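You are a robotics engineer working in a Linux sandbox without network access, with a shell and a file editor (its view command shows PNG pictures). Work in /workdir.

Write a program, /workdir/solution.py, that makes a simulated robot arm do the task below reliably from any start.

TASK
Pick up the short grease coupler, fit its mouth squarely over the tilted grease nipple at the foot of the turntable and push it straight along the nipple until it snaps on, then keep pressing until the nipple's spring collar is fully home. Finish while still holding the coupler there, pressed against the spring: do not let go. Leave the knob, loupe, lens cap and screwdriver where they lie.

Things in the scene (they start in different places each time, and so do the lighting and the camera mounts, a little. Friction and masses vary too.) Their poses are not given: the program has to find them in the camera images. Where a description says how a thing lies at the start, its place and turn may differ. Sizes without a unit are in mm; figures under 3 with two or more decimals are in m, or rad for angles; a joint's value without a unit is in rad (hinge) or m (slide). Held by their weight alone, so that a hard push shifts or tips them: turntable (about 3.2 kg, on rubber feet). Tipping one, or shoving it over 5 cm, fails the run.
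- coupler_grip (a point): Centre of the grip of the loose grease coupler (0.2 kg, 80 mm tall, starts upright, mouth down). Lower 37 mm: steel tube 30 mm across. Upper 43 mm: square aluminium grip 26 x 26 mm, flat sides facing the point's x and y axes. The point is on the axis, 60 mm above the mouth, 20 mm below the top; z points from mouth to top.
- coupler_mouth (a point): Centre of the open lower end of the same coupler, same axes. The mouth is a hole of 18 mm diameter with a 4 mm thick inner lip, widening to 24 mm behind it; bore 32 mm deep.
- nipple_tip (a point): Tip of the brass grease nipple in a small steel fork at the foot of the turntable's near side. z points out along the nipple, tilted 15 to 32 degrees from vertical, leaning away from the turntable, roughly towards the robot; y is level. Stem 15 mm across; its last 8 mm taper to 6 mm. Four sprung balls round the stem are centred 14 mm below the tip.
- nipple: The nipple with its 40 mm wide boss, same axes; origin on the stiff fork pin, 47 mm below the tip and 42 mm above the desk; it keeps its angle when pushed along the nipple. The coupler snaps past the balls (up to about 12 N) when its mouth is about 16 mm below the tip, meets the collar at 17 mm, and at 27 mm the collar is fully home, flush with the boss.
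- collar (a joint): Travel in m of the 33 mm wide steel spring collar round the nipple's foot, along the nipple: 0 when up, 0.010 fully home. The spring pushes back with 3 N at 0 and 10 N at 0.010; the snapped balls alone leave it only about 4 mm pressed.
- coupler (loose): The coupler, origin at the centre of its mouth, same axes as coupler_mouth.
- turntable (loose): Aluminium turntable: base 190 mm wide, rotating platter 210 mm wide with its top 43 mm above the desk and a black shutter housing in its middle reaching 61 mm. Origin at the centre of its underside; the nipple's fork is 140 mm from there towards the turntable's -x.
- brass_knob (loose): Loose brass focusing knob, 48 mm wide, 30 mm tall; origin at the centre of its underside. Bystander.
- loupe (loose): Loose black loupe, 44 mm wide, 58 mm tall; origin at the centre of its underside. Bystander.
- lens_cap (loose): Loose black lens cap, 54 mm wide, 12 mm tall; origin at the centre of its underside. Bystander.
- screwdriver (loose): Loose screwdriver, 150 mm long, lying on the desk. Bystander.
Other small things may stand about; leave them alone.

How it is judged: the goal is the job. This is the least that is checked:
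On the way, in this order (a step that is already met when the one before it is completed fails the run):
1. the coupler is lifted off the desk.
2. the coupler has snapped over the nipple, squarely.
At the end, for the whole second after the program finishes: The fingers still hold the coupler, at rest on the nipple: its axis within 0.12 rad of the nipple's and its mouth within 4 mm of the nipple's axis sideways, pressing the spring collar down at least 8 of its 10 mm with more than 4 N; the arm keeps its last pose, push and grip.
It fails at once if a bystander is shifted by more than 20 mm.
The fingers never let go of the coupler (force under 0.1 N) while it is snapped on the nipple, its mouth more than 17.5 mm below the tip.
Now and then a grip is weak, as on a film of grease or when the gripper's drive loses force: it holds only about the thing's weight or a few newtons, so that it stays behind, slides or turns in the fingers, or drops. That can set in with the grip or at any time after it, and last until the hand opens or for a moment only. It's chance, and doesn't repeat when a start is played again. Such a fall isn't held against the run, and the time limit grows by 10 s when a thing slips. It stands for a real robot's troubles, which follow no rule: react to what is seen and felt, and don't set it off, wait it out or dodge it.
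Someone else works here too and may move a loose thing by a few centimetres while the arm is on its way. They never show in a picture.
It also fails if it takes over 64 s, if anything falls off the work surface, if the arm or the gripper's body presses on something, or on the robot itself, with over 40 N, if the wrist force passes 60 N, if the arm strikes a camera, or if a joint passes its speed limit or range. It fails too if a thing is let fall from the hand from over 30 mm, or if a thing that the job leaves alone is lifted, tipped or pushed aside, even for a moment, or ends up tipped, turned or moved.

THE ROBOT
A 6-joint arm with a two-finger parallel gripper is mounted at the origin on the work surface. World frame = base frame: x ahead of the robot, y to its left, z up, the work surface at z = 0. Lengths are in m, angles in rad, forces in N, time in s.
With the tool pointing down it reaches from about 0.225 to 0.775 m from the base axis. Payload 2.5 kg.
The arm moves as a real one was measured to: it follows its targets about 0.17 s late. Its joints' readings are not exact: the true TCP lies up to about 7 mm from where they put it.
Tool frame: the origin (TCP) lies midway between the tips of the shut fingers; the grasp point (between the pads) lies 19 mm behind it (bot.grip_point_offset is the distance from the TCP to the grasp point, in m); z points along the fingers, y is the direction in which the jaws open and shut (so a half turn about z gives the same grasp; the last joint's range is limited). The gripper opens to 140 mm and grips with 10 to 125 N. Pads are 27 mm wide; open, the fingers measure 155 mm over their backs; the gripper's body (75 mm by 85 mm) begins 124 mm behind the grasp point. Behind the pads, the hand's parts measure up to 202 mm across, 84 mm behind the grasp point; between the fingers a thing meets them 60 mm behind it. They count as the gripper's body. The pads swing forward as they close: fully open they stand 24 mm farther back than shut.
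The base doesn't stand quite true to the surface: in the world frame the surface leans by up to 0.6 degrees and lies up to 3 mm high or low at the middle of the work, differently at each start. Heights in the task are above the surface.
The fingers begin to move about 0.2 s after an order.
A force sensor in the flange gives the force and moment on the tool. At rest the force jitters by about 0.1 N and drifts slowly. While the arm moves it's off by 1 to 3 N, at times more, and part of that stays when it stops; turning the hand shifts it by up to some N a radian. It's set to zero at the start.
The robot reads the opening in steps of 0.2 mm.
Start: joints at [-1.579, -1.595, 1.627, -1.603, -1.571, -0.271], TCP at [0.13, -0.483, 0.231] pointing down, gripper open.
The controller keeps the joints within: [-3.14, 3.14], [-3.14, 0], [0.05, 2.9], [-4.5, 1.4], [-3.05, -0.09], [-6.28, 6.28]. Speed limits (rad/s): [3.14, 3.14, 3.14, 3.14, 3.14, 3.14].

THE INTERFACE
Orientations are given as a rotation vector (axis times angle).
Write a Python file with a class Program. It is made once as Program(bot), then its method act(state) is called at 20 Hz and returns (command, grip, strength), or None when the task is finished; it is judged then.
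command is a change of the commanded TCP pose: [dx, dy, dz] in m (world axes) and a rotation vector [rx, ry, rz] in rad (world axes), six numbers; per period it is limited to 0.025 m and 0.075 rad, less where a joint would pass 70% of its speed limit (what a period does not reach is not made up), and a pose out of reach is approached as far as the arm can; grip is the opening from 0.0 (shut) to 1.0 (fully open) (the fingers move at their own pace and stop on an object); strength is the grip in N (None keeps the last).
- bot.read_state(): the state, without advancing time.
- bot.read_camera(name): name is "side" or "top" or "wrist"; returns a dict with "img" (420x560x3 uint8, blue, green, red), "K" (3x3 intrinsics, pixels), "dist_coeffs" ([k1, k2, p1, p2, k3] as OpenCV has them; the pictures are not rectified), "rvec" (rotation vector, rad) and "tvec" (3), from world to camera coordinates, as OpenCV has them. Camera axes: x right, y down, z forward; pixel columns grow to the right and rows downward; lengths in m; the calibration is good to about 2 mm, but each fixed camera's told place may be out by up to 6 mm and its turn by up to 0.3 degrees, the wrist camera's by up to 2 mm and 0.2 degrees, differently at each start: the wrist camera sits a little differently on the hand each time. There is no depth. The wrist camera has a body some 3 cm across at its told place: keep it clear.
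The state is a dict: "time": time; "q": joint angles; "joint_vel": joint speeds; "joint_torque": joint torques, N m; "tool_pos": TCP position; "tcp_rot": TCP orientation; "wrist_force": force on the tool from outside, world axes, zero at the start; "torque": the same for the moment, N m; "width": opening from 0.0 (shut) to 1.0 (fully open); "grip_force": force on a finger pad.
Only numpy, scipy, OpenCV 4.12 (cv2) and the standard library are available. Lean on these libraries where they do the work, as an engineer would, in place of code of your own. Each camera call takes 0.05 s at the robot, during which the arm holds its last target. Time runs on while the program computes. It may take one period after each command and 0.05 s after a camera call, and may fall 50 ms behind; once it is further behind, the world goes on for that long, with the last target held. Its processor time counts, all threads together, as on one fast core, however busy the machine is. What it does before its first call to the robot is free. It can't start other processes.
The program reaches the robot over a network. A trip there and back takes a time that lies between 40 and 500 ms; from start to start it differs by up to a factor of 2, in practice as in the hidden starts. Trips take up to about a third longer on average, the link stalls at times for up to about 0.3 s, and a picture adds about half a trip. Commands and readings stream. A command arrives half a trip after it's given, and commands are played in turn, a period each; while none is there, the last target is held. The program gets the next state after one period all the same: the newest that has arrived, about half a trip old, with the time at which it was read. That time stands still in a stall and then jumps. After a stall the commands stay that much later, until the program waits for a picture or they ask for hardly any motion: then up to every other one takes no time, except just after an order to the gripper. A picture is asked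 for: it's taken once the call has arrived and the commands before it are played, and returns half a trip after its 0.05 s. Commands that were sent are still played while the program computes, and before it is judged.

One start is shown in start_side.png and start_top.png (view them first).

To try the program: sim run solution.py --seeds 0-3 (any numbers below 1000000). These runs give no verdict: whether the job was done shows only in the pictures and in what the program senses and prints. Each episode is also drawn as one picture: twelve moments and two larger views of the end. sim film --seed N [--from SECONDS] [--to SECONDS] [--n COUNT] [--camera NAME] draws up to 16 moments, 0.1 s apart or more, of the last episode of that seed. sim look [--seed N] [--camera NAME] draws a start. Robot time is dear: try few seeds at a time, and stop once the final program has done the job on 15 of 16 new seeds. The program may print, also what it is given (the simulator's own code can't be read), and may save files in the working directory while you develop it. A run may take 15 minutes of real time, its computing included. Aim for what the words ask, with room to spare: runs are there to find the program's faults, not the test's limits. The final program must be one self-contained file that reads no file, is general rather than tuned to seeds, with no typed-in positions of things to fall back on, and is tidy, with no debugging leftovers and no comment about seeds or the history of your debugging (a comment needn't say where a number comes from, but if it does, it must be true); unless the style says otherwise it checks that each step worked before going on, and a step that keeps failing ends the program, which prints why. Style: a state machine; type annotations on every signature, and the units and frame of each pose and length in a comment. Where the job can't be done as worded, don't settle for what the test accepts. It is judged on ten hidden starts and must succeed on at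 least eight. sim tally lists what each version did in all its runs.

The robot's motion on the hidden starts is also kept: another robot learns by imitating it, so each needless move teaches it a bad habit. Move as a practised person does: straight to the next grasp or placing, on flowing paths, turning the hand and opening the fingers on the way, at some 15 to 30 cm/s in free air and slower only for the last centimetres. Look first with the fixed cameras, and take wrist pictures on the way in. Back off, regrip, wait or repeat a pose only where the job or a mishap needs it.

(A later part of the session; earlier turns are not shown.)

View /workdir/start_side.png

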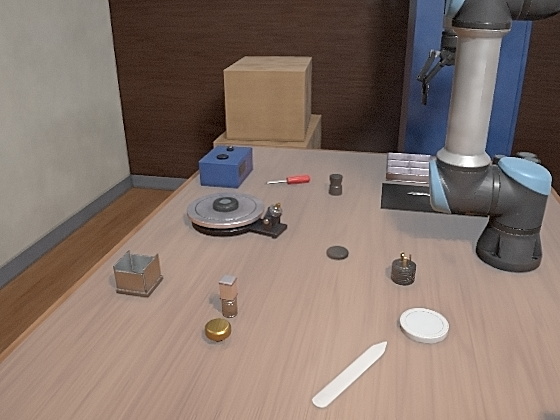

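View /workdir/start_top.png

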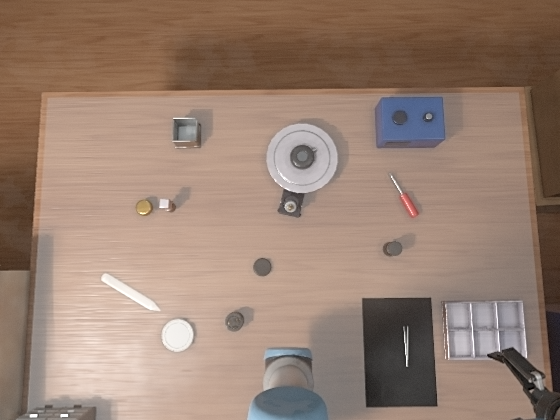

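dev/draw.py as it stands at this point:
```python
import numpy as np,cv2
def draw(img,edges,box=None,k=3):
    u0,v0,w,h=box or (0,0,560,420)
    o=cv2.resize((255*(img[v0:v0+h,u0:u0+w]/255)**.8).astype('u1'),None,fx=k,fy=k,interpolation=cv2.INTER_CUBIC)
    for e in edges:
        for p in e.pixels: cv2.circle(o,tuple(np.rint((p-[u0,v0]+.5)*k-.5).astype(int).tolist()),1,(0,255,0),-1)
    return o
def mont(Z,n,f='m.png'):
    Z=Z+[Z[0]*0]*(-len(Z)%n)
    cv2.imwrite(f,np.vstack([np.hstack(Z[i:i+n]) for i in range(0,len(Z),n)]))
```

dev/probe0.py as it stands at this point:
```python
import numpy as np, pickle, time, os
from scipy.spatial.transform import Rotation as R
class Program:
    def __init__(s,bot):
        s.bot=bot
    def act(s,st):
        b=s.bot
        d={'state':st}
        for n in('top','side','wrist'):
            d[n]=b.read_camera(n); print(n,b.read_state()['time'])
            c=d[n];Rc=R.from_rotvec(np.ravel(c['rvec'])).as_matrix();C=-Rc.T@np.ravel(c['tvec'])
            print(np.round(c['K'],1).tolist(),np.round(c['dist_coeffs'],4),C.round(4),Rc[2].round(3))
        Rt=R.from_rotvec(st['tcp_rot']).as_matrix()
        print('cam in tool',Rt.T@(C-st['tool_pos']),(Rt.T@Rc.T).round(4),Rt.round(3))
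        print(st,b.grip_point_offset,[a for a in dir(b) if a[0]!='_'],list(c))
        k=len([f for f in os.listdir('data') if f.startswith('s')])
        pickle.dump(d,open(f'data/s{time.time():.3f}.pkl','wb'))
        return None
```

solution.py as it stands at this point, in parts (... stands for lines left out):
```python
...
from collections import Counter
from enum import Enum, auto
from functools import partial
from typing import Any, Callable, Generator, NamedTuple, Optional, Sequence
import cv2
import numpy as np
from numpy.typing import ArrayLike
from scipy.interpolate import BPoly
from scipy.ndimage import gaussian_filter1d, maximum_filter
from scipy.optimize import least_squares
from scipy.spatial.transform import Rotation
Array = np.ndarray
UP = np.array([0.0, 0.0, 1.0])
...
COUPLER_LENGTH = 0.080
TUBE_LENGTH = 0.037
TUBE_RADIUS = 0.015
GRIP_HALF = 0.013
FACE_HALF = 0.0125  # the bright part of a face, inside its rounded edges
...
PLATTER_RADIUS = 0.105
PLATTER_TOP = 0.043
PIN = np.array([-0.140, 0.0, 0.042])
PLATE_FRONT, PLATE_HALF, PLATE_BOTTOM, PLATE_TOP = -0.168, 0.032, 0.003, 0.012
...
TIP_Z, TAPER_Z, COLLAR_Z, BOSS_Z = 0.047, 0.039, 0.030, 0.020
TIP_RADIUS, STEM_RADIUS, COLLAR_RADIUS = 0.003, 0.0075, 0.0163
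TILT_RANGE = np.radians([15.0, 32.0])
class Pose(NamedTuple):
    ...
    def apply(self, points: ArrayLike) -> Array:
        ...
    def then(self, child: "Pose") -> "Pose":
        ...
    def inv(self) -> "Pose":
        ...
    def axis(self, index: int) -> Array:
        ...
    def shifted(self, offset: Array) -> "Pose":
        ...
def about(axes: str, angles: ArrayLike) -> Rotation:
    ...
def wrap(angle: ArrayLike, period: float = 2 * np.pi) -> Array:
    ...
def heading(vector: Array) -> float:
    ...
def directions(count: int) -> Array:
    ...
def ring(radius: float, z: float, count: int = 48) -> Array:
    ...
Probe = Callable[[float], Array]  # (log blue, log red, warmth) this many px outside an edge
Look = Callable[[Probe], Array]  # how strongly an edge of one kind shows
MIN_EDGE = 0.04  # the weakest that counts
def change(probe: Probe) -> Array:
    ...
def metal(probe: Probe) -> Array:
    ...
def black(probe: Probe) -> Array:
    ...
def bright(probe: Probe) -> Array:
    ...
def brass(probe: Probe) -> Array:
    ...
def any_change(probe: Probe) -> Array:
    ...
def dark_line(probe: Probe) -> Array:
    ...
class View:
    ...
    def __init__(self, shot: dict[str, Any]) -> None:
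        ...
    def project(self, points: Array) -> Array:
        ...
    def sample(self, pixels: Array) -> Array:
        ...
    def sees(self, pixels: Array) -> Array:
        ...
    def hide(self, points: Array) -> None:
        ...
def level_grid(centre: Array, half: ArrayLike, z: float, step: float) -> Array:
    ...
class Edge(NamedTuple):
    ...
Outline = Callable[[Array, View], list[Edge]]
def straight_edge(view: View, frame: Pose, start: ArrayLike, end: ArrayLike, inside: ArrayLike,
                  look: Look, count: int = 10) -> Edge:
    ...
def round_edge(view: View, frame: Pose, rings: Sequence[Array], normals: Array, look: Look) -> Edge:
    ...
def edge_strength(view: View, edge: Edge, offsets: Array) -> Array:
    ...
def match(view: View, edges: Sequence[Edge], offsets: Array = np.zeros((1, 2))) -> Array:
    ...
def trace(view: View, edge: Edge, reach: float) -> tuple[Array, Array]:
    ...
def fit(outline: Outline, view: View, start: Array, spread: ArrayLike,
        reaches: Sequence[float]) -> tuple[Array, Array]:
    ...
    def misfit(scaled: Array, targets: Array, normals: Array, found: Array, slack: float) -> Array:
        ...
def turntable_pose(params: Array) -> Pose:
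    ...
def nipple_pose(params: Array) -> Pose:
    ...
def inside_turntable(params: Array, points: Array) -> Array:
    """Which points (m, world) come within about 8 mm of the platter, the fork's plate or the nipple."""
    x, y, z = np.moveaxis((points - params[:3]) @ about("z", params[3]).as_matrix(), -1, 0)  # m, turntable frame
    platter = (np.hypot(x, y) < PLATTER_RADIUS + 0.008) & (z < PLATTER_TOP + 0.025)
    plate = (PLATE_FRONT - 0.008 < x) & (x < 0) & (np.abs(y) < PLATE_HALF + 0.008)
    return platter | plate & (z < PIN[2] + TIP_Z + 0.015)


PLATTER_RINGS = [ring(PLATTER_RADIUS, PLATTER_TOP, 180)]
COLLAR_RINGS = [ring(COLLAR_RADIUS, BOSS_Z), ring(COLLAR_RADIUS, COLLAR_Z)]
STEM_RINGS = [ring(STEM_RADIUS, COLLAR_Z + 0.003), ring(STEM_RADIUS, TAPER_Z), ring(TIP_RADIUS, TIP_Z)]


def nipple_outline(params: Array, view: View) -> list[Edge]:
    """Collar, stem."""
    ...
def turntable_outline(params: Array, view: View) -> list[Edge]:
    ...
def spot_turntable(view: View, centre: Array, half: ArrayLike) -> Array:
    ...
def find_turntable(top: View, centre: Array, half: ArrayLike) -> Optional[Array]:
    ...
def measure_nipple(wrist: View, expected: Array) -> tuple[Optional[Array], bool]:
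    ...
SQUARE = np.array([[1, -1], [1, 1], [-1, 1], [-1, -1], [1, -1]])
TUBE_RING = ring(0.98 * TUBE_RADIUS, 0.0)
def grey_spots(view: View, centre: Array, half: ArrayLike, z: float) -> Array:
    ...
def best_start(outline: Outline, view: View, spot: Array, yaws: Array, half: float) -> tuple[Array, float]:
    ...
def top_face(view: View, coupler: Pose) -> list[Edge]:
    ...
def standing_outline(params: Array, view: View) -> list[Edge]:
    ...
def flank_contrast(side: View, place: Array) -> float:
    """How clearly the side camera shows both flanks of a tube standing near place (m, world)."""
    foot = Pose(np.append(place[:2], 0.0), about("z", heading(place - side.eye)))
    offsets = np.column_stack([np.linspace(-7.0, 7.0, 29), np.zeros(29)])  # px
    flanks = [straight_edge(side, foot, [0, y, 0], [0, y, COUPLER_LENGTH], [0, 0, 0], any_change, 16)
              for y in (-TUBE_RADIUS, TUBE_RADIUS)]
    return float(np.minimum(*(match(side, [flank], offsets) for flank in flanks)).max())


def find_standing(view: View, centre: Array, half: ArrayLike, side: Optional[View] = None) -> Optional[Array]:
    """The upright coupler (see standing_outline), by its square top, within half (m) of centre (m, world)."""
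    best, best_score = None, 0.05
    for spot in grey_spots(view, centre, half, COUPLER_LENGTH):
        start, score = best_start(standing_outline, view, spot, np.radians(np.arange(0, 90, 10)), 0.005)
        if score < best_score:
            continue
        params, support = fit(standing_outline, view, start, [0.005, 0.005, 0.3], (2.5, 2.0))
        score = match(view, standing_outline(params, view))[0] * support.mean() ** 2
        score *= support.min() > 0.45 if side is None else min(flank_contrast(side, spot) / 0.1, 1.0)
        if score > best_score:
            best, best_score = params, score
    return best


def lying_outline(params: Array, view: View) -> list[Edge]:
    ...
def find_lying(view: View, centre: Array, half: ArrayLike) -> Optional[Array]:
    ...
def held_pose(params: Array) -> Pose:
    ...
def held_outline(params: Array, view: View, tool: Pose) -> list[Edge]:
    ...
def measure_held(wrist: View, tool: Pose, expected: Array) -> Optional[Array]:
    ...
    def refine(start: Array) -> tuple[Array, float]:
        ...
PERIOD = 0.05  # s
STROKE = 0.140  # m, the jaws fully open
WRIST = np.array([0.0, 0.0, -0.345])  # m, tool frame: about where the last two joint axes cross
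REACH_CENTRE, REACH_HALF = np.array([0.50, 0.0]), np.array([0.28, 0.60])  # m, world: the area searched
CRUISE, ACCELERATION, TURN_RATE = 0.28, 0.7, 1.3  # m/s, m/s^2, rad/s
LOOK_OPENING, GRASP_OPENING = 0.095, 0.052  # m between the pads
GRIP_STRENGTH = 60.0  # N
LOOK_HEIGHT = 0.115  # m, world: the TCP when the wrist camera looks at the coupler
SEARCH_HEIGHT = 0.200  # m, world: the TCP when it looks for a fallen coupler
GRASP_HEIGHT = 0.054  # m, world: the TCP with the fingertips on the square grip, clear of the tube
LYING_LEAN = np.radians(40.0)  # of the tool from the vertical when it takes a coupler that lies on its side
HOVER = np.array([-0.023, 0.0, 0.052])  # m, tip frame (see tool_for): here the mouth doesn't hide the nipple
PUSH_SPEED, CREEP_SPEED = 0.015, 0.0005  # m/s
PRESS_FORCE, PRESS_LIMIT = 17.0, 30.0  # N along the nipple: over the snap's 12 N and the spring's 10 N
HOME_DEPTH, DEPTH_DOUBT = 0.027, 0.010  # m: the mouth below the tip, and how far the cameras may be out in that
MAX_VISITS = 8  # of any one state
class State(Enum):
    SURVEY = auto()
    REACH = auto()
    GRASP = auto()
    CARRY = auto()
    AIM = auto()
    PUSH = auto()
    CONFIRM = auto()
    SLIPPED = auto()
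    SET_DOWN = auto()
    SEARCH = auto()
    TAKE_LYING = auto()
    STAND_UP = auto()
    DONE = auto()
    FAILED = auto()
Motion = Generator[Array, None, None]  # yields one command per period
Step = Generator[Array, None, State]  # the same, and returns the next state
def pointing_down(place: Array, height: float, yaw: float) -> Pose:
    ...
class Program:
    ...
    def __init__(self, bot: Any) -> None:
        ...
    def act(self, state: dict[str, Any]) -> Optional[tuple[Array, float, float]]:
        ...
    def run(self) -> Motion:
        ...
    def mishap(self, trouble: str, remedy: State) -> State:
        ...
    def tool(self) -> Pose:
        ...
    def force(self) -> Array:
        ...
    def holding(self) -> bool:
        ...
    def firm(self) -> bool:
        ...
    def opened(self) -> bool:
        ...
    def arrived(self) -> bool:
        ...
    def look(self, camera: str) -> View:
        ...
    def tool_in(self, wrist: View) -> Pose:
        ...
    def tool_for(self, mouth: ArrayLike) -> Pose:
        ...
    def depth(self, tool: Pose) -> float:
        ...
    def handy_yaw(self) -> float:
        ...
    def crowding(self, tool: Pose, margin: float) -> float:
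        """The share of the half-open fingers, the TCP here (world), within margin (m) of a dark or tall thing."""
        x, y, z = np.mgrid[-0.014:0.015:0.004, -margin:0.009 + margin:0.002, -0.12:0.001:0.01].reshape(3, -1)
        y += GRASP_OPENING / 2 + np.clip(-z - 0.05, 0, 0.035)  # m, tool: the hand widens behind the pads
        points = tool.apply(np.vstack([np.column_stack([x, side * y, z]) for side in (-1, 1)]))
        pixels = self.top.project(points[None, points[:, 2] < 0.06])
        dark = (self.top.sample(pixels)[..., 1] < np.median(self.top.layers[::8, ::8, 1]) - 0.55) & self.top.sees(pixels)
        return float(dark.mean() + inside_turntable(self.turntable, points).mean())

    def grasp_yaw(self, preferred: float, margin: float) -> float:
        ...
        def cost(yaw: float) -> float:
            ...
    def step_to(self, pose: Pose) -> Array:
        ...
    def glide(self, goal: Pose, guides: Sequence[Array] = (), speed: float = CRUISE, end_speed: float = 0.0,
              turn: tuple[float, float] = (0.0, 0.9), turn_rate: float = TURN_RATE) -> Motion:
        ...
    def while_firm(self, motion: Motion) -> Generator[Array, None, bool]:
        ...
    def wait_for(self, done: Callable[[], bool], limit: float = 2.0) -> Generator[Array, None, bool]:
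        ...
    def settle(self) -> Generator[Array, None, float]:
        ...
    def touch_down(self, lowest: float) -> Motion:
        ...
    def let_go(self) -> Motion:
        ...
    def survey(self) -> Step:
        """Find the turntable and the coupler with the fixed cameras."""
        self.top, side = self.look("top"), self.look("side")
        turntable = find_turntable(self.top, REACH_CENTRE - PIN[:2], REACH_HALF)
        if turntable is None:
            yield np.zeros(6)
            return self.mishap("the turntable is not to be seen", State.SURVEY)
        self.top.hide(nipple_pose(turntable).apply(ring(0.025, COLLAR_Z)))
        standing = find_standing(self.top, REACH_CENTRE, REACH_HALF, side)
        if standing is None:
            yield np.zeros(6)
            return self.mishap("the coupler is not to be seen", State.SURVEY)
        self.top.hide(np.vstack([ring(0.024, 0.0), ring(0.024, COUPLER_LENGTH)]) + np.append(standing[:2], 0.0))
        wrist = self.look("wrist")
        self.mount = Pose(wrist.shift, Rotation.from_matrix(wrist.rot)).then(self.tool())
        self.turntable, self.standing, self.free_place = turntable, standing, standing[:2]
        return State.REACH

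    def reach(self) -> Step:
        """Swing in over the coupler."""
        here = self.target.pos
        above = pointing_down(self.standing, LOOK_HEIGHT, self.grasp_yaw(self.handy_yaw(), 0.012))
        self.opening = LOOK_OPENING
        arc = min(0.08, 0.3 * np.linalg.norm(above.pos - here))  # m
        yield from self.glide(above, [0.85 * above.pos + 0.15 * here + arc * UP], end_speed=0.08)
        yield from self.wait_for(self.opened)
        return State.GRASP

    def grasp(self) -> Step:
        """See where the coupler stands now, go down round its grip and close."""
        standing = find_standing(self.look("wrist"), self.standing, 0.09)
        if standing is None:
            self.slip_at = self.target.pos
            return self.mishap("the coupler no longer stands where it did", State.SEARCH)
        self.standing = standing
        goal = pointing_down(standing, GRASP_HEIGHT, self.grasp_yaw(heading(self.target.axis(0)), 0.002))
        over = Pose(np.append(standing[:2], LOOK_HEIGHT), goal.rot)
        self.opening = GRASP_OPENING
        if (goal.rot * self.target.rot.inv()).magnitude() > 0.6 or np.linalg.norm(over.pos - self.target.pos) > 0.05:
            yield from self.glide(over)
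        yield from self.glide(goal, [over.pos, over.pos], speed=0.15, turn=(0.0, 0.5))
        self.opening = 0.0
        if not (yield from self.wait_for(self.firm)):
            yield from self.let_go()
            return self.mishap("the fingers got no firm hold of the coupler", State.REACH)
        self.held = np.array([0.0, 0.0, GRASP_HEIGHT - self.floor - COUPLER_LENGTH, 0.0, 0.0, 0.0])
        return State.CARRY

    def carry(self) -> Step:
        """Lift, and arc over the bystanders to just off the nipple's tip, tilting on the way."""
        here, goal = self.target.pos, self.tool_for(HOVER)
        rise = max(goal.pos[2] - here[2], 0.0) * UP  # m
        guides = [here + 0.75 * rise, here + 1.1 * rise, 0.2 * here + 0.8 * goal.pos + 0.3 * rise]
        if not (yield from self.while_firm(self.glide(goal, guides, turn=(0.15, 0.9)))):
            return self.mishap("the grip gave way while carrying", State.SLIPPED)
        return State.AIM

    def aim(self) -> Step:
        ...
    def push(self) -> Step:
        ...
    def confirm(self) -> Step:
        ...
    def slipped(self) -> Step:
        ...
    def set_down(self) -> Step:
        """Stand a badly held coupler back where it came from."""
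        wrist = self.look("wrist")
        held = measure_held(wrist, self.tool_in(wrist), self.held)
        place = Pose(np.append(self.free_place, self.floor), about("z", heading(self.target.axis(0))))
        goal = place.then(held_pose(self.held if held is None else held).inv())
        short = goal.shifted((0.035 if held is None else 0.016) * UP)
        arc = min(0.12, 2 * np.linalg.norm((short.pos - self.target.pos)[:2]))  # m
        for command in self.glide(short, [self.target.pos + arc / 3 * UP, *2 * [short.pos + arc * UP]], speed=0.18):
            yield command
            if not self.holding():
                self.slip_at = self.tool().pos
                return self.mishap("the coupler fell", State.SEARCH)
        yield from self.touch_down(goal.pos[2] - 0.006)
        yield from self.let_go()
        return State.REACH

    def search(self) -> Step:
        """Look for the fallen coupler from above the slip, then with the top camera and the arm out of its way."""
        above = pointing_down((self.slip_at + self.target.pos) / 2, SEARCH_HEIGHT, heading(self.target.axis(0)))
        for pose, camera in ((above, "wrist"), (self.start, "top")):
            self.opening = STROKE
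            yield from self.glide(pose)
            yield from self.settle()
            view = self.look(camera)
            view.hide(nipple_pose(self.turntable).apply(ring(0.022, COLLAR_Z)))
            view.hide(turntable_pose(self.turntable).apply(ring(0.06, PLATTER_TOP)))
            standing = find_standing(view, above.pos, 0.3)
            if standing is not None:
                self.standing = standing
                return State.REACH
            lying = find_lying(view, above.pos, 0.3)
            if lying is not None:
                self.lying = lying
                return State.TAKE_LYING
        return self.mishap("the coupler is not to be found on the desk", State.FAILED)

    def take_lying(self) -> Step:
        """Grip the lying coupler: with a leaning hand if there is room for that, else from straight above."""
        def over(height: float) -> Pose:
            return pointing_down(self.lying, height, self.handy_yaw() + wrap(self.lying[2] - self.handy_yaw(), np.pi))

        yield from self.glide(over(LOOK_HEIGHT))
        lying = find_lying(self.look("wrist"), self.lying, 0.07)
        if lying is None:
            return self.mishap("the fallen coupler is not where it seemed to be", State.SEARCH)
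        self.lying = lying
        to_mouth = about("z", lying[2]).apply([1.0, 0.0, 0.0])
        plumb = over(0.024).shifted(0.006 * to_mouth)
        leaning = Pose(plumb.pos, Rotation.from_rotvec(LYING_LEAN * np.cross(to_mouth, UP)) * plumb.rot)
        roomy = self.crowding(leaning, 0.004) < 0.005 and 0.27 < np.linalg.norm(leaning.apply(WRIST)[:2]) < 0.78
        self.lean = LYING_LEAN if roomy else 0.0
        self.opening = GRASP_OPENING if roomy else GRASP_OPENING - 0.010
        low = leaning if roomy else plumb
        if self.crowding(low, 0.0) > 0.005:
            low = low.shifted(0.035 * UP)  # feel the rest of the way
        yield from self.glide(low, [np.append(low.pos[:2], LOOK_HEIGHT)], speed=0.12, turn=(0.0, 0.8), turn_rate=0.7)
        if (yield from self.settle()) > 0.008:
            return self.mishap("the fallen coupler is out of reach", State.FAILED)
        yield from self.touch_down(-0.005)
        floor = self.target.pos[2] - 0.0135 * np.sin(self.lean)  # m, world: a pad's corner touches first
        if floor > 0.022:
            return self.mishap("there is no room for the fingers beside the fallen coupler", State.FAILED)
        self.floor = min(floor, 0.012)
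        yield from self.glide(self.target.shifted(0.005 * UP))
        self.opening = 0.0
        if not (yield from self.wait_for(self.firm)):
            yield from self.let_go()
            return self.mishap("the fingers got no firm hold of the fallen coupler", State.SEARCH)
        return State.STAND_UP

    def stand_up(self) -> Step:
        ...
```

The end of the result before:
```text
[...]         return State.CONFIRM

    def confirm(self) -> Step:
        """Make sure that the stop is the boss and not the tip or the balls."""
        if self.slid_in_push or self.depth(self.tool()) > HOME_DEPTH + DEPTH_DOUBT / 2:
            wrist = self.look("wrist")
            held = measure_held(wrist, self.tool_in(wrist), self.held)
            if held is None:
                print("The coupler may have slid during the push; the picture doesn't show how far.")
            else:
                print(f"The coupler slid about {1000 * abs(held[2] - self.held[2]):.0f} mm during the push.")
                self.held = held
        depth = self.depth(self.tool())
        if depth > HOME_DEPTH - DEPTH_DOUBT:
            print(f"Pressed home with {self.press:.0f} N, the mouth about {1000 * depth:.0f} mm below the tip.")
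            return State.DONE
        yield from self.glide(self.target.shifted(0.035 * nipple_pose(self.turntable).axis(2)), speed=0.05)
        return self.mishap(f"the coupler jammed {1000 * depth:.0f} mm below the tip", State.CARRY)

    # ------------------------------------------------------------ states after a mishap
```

```bash
cd /workdir; python3 - <<'E'
s=open('dev/ctl.py').read()
a="""        dark = (self.top.sample(pixels)[..., 1] < np.median(self.top.layers[::8, ::8, 1]) - 0.55) & self.top.sees(pixels)
"""
assert a in s
s=s.replace(a,"""        desk = np.median(self.top.layers[::8, ::8, 1])  # log red
        dark = (self.top.sample(pixels)[..., 1] < desk - 0.55) & self.top.sees(pixels)
""")
s=s.replace("""above = pointing_down(self.standing, LOOK_HEIGHT, self.grasp_yaw(self.handy_yaw(), 0.012))""","""above = pointing_down(self.standing, LOOK_HEIGHT, self.grasp_yaw(self.handy_yaw(), 0.012))  # TCP, world""")
s=s.replace("LOOK_HEIGHT), goal.rot)\n","LOOK_HEIGHT), goal.rot)  # TCP, world, as is goal\n").replace("self.tool_for(HOVER)\n","self.tool_for(HOVER)  # TCP: m, world\n")
s=s.replace(".shifted(0.006 * to_mouth)\n",".shifted(0.006 * to_mouth)  # TCP, world, as is leaning\n").replace("else held).inv())\n","else held).inv())  # TCP, world\n")
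open('dev/ctl.py','w').write(s)
E
cat dev/vision.py dev/ctl.py > solution.py
cat > dev/ends.py <<'E'
import re,sys,subprocess,cv2,numpy as np
from draw import mont
Z=[]
for seed,f in re.findall(r'seed (\d+) drawn, picture: (\S+)',open('out.txt').read()):
    im=cv2.imread(f);a=im[790:1030,180:420];b=im[450:675,900:1200][30:165,55:190]
    z=np.hstack([cv2.resize(x,(330,330),interpolation=cv2.INTER_CUBIC) for x in(a,b)]);z=(255*(z/255)**.75).astype('u1')
    cv2.putText(z,seed,(5,20),0,.7,(0,255,255),2);Z.append(z)
mont(Z,3)
E
sim run solution.py --seeds 100-107 | tee out.txt | grep -v drawn; python3 dev/ends.py
```

View /workdir/m.png

```text
seed 100: ran (14.96 s, 0.21 s of it while the program computed)
  peaks (forces smoothed over 0.04 s; joint_speed as a share of its limit): {'wrist_N': 24.72, 'joint_speed': 0.35}
  printed:
    Pressed home with 26 N, the mouth about 28 mm below the tip.
seed 101: ran (14.23 s, 0.19 s of it while the program computed)
  peaks (forces smoothed over 0.04 s; joint_speed as a share of its limit): {'wrist_N': 20.66, 'joint_speed': 0.24}
  printed:
    Pressed home with 21 N, the mouth about 30 mm below the tip.
seed 102: ran (13.95 s, 0.2 s of it while the program computed)
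  peaks (forces smoothed over 0.04 s; joint_speed as a share of its limit): {'wrist_N': 25.29, 'joint_speed': 0.28}; upsets: ['coupler was moved 26 mm at 2.3 s']
  printed:
    Pressed home with 26 N, the mouth about 26 mm below the tip.
seed 103: ran (15.87 s, 0.2 s of it while the program computed)
  peaks (forces smoothed over 0.04 s; joint_speed as a share of its limit): {'wrist_N': 23.42, 'joint_speed': 0.32}; upsets: ['coupler was moved 18 mm at 3.6 s']
  printed:
    Pressed home with 24 N, the mouth about 27 mm below the tip.
seed 104: ran (16.05 s, 0.16 s of it while the program computed)
  peaks (forces smoothed over 0.04 s; joint_speed as a share of its limit): {'wrist_N': 18.84, 'joint_speed': 0.3}
  printed:
    Pressed home with 20 N, the mouth about 27 mm below the tip.
seed 105: ran (6.57 s, 1.2 s of it while the program computed)
  peaks (forces smoothed over 0.04 s; joint_speed as a share of its limit): {'wrist_N': 0.02, 'joint_speed': 0.0}
  printed:
    0.6 s: the coupler is not to be seen.
    1.2 s: the coupler is not to be seen.
    1.9 s: the coupler is not to be seen.
    2.6 s: the coupler is not to be seen.
    3.2 s: the coupler is not to be seen.
    3.9 s: the coupler is not to be seen.
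    4.5 s: the coupler is not to be seen.
    5.2 s: the coupler is not to be seen.
    Giving up: the coupler is not to be seen.
seed 106: ran (19.31 s, 0.49 s of it while the program computed)
  peaks (forces smoothed over 0.04 s; joint_speed as a share of its limit): {'wrist_N': 30.67, 'joint_speed': 0.39}
  printed:
    The coupler slid about 5 mm during the push.
    Pressed home with 24 N, the mouth about 37 mm below the tip.
seed 107: ran (14.76 s, 0.2 s of it while the program computed)
  peaks (forces smoothed over 0.04 s; joint_speed as a share of its limit): {'wrist_N': 24.56, 'joint_speed': 0.47}
  printed:
    Pressed home with 26 N, the mouth about 25 mm below the tip.
8 run
```

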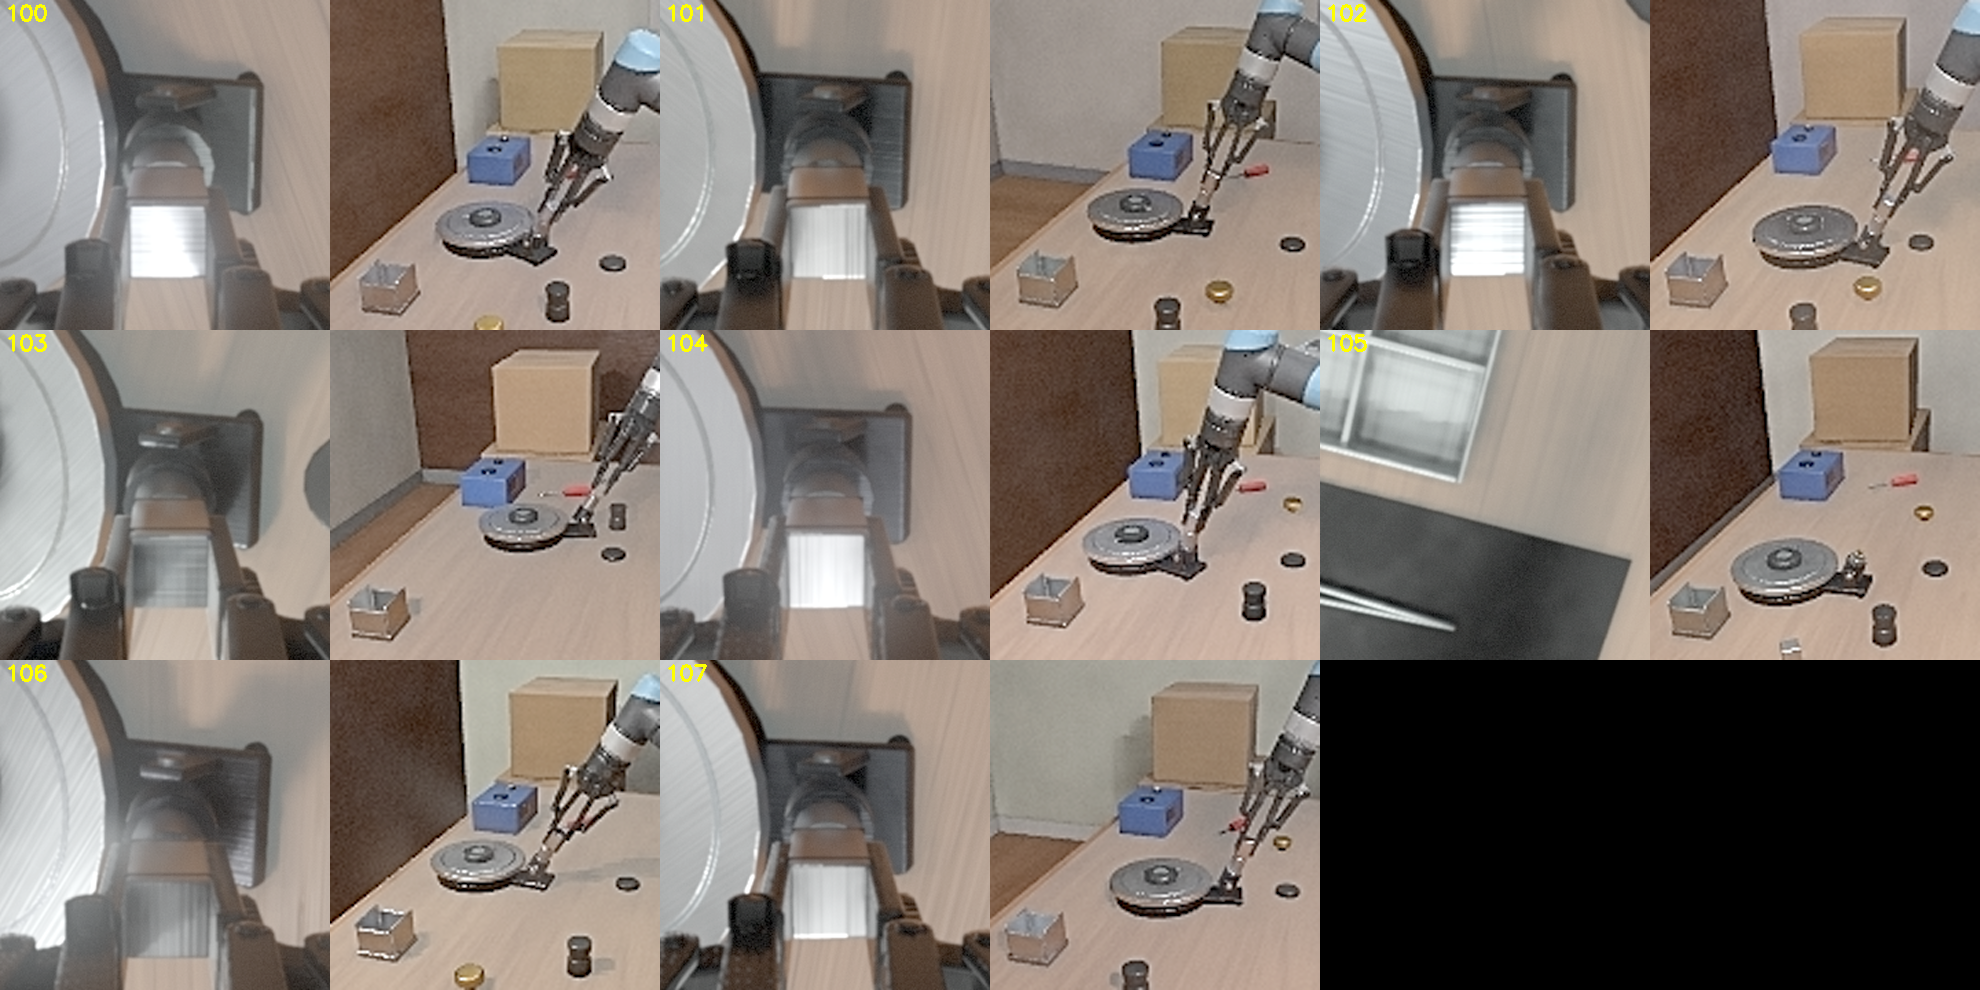

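```bash
cd /workdir; sim run dev/probe0.py --seeds 105 >/dev/null; mkdir -p data/look; time (for s in $(seq 1000 1119); do f=$(sim look --seed $s --camera top | awk '{print $2}'); cp $f data/look/$s.png; done); cat > dev/t10.py <<'E'
import sys;sys.path.insert(0,'.')
from solution import *
from draw import *
import pickle,glob
np.set_printoptions(precision=3,suppress=True,linewidth=190)
d=pickle.load(open(sorted(glob.glob('data/s*.pkl'))[-1],'rb'));v=View(d['top']);sd=View(d['side'])
for spot in grey_spots(v,REACH_CENTRE,REACH_HALF,.08):
    st,sc=best_start(standing_outline,v,spot,np.radians(np.arange(0,90,10)),.005);p,su=fit(standing_outline,v,st,[.005,.005,.3],(2.5,2.))
    print(spot,'%.3f'%sc,su,match(v,standing_outline(p,v)),flank_contrast(sd,spot))
mont([draw(d['top']['img'],[],(20,130,220,180),4),draw(d['side']['img'],[],(110,200,220,180),4)],2)
E
python3 dev/t10.py
```

View /workdir/m.png

```text
[0.593 0.42  0.08 ] 0.200 [1. 1. 1. 1.] [0.2] 0.012157706550100103
[0.385 0.5   0.08 ] 0.144 [1. 1. 0. 1.] [0.141] 0.016085133189924807
[0.305 0.367 0.08 ] 0.087 [0.8 0.2 1.  0.5] [0.092] 0.011427266080642184
[ 0.235 -0.308  0.08 ] 0.105 [0.  0.3 1.  0.8] [0.093] 0.046628388565282515
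[0.365 0.467 0.08 ] 0.101 [0. 1. 0. 1.] [0.101] 0.018703505051330886
[0.333 0.412 0.08 ] 0.098 [0. 1. 0. 1.] [0.098] 0.02220710081226129
[0.578 0.127 0.08 ] 0.121 [1.  0.8 0.2 0.9] [0.116] 0.1412787699233686
[0.23  0.345 0.08 ] 0.046 [0.7 0.6 0.  0. ] [0.05] 0.00801774550322061

real	4m21.992s
user	0m4.128s
sys	0m1.138s
```

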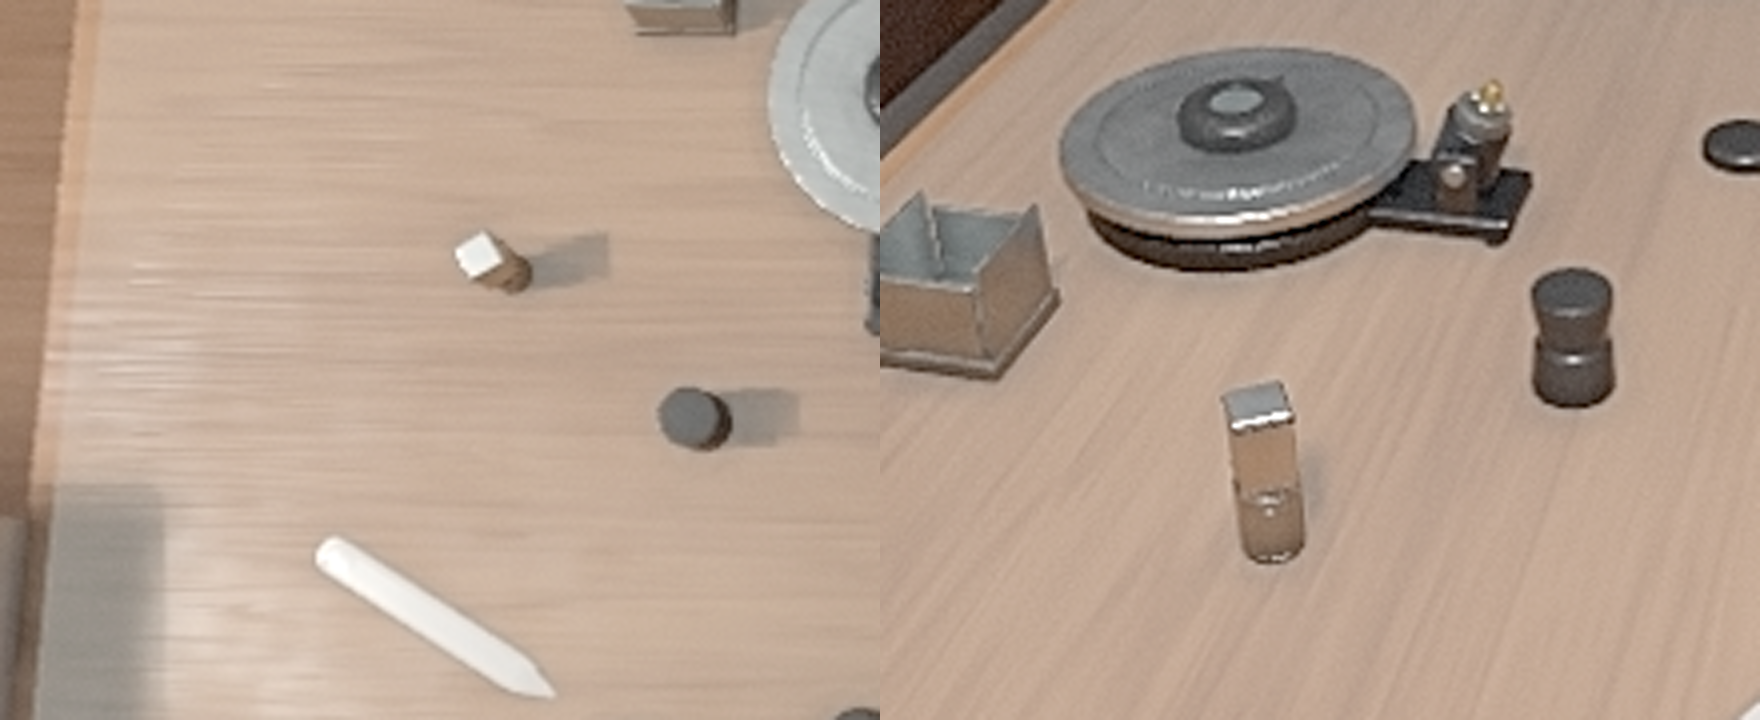

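```bash
cd /workdir; python3 - <<'E'
def rep(a,b):
    global s
    assert a in s,a
    s=s.replace(a,b)
s=open('dev/vision.py').read()
rep("    offsets = np.column_stack([np.linspace(-7.0, 7.0, 29), np.zeros(29)])  # px\n","""    doubt = np.outer(np.linspace(-0.025, 0.025, 51), [0, 1, 0])  # m, foot frame: how far the two cameras may disagree
    offsets = side.project(foot.apply(doubt)) - side.project(foot.pos)
""")
rep("min(flank_contrast(side, spot) / 0.1, 1.0)","np.clip(flank_contrast(side, spot) / 0.1, 0.5, 1.0)")
open('dev/vision.py','w').write(s)
E
cat dev/vision.py dev/ctl.py > solution.py; python3 dev/t10.py | head -2; cat > dev/t11.py <<'E'
import sys;sys.path.insert(0,'.')
from solution import *
from draw import *
import pickle,glob
d=pickle.load(open(sorted(glob.glob('data/s*.pkl'))[2],'rb'));Z=[];R=[]
for f in sorted(glob.glob('data/look/*')):
    c=dict(d['top'],img=cv2.imread(f));v=View(c);t=find_turntable(v,REACH_CENTRE-PIN[:2],REACH_HALF)
    if t is None: print(f,'NO TT');continue
    E=turntable_outline(t,v);ts=[trace(v,e,1.5)[1].mean() for e in E[:4]]
    v.hide(nipple_pose(t).apply(ring(.025,.03)));C=[]
    for i,spot in enumerate(grey_spots(v,REACH_CENTRE,REACH_HALF,.08)):
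        st,sc=best_start(standing_outline,v,spot,np.radians(np.arange(0,90,10)),.005);p,su=fit(standing_outline,v,st,[.005,.005,.3],(2.5,2.))
        C.append((match(v,standing_outline(p,v))[0]*su.mean()**2,i,p))
    C.sort(key=lambda x:-x[0]);p=C[0][2];R.append([C[0][0],C[1][0],C[0][0]/C[1][0],C[0][1],*p[:2],np.hypot(*p[:2]),min(ts),*t[[0,1,3]]])
    u,w=v.project(np.append(p[:2],.08)).astype(int);a,b=v.project(nipple_pose(t).pos).astype(int)
    Z.append(np.hstack([draw(c['img'],[],(u-20,w-20,40,40),2),draw(c['img'],E[1:4],(a-20,b-20,40,40),2)]))
np.set_printoptions(precision=3,suppress=True,linewidth=190);print(np.percentile(R,[0,2,50,98,100],axis=0));mont(Z,10)
E
python3 dev/t11.py
```

View /workdir/m.png

```text
[0.593 0.42  0.08 ] 0.200 [1. 1. 1. 1.] [0.2] 0.16959020025038413
[0.385 0.5   0.08 ] 0.144 [1. 1. 0. 1.] [0.141] 0.020143068116813247
[[ 0.161  0.055  1.051  0.     0.364 -0.359  0.415  0.5    0.585 -0.177 -0.495]
 [ 0.165  0.061  1.077  0.     0.377 -0.349  0.442  0.6    0.6   -0.162 -0.456]
 [ 0.198  0.127  1.546  0.     0.517  0.283  0.6    1.     0.683 -0.011  0.006]
 [ 0.2    0.173  3.25   1.     0.659  0.47   0.728  1.     0.77   0.119  0.417]
 [ 0.2    0.177  3.651  6.     0.73   0.485  0.736  1.     0.779  0.141  0.429]]
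```

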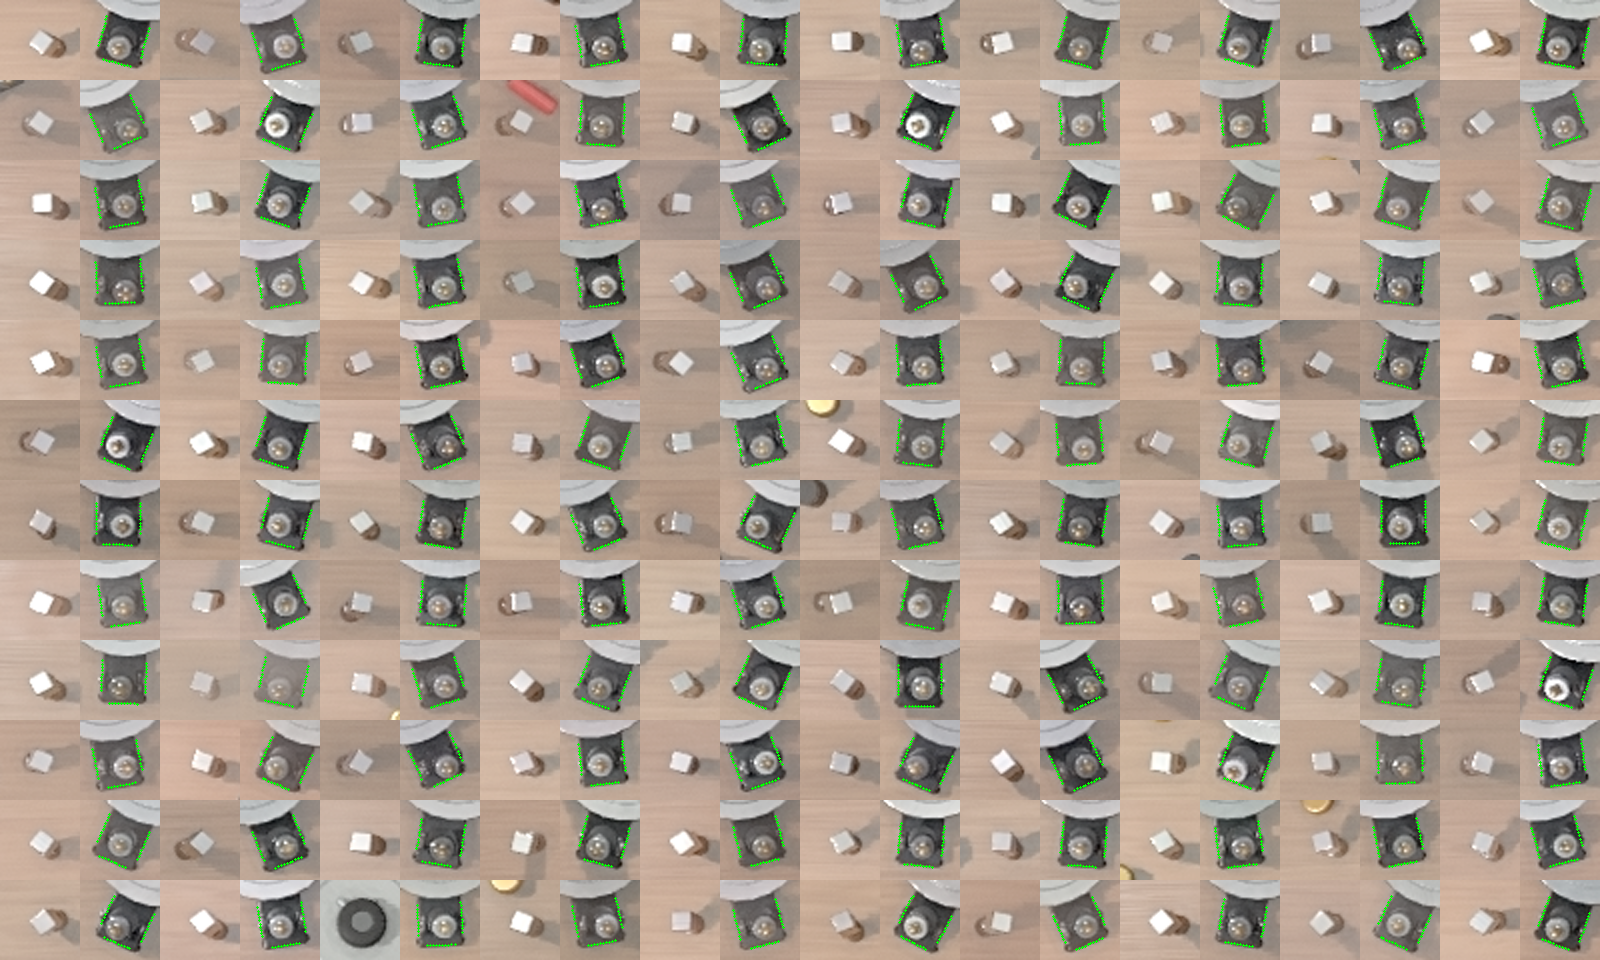

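```bash
cd /workdir; python3 - <<'E'
def rep(a,b):
    global s
    assert a in s,a
    s=s.replace(a,b)
s=open('dev/vision.py').read()
rep("PLATTER_RINGS = ",'''def hide_lookalikes(view: View, params: Array) -> None:
    """Disregard the collar and the platter's hub, grey patches of about the size of the coupler's top."""
    view.hide(nipple_pose(params).apply(ring(0.023, COLLAR_Z)))
    view.hide(turntable_pose(params).apply(ring(0.060, PLATTER_TOP)))


PLATTER_RINGS = ''')
open('dev/vision.py','w').write(s)
s=open('dev/ctl.py').read()
rep("self.top.hide(nipple_pose(turntable).apply(ring(0.025, COLLAR_Z)))","hide_lookalikes(self.top, turntable)")
rep("""            view.hide(nipple_pose(self.turntable).apply(ring(0.022, COLLAR_Z)))
            view.hide(turntable_pose(self.turntable).apply(ring(0.06, PLATTER_TOP)))
""","            hide_lookalikes(view, self.turntable)\n")
open('dev/ctl.py','w').write(s)
s=open('dev/t11.py').read()
rep("v.hide(nipple_pose(t).apply(ring(.025,.03)))","hide_lookalikes(v,t)")
open('dev/t11.py','w').write(s)
E
cat dev/vision.py dev/ctl.py > solution.py; python3 dev/t11.py; sim run solution.py --seeds 200-207 | tee out.txt | grep -v drawn; python3 dev/ends.py
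```

View /workdir/m.png

```text
[[ 0.161  0.026  1.346  0.     0.364 -0.359  0.415  0.5    0.585 -0.177 -0.495]
 [ 0.165  0.036  1.751  0.     0.377 -0.349  0.442  0.6    0.6   -0.162 -0.456]
 [ 0.198  0.072  2.66   0.     0.517  0.284  0.6    1.     0.683 -0.011  0.006]
 [ 0.2    0.109  5.402  1.     0.648  0.47   0.728  1.     0.77   0.119  0.417]
 [ 0.2    0.145  7.794  2.     0.671  0.485  0.729  1.     0.779  0.141  0.429]]
seed 200: ran (15.14 s, 0.19 s of it while the program computed)
  peaks (forces smoothed over 0.04 s; joint_speed as a share of its limit): {'wrist_N': 21.14, 'joint_speed': 0.33}
  printed:
    Pressed home with 22 N, the mouth about 30 mm below the tip.
seed 201: ran (15.39 s, 0.44 s of it while the program computed)
  peaks (forces smoothed over 0.04 s; joint_speed as a share of its limit): {'wrist_N': 25.35, 'joint_speed': 0.34}
  printed:
    5.1 s: the grip gave way while carrying.
    Pressed home with 27 N, the mouth about 25 mm below the tip.
seed 202: ran (14.99 s, 0.18 s of it while the program computed)
  peaks (forces smoothed over 0.04 s; joint_speed as a share of its limit): {'wrist_N': 23.2, 'joint_speed': 0.28}
  printed:
    Pressed home with 25 N, the mouth about 25 mm below the tip.
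seed 203: ran (16.57 s, 0.2 s of it while the program computed)
  peaks (forces smoothed over 0.04 s; joint_speed as a share of its limit): {'wrist_N': 20.91, 'joint_speed': 0.28}; upsets: ['coupler was moved 23 mm at 4.6 s']
  printed:
    Pressed home with 23 N, the mouth about 28 mm below the tip.
seed 204: ran (16.67 s, 0.17 s of it while the program computed)
  peaks (forces smoothed over 0.04 s; joint_speed as a share of its limit): {'wrist_N': 18.0, 'joint_speed': 0.29}
  printed:
    Pressed home with 20 N, the mouth about 29 mm below the tip.
seed 205: ran (16.18 s, 0.16 s of it while the program computed)
  peaks (forces smoothed over 0.04 s; joint_speed as a share of its limit): {'wrist_N': 24.55, 'joint_speed': 0.45}; upsets: ['coupler was moved 21 mm at 4.4 s']
  printed:
    Pressed home with 26 N, the mouth about 27 mm below the tip.
seed 206: ran (17.21 s, 0.16 s of it while the program computed)
  peaks (forces smoothed over 0.04 s; joint_speed as a share of its limit): {'wrist_N': 35.31, 'joint_speed': 0.42}; upsets: ['coupler was moved 22 mm at 4.5 s']
  printed:
    Pressed home with 22 N, the mouth about 30 mm below the tip.
seed 207: ran (15.12 s, 0.17 s of it while the program computed)
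  peaks (forces smoothed over 0.04 s; joint_speed as a share of its limit): {'wrist_N': 26.73, 'joint_speed': 0.28}; upsets: ['coupler was moved 16 mm at 3.7 s']
  printed:
    Pressed home with 27 N, the mouth about 27 mm below the tip.
8 run
```

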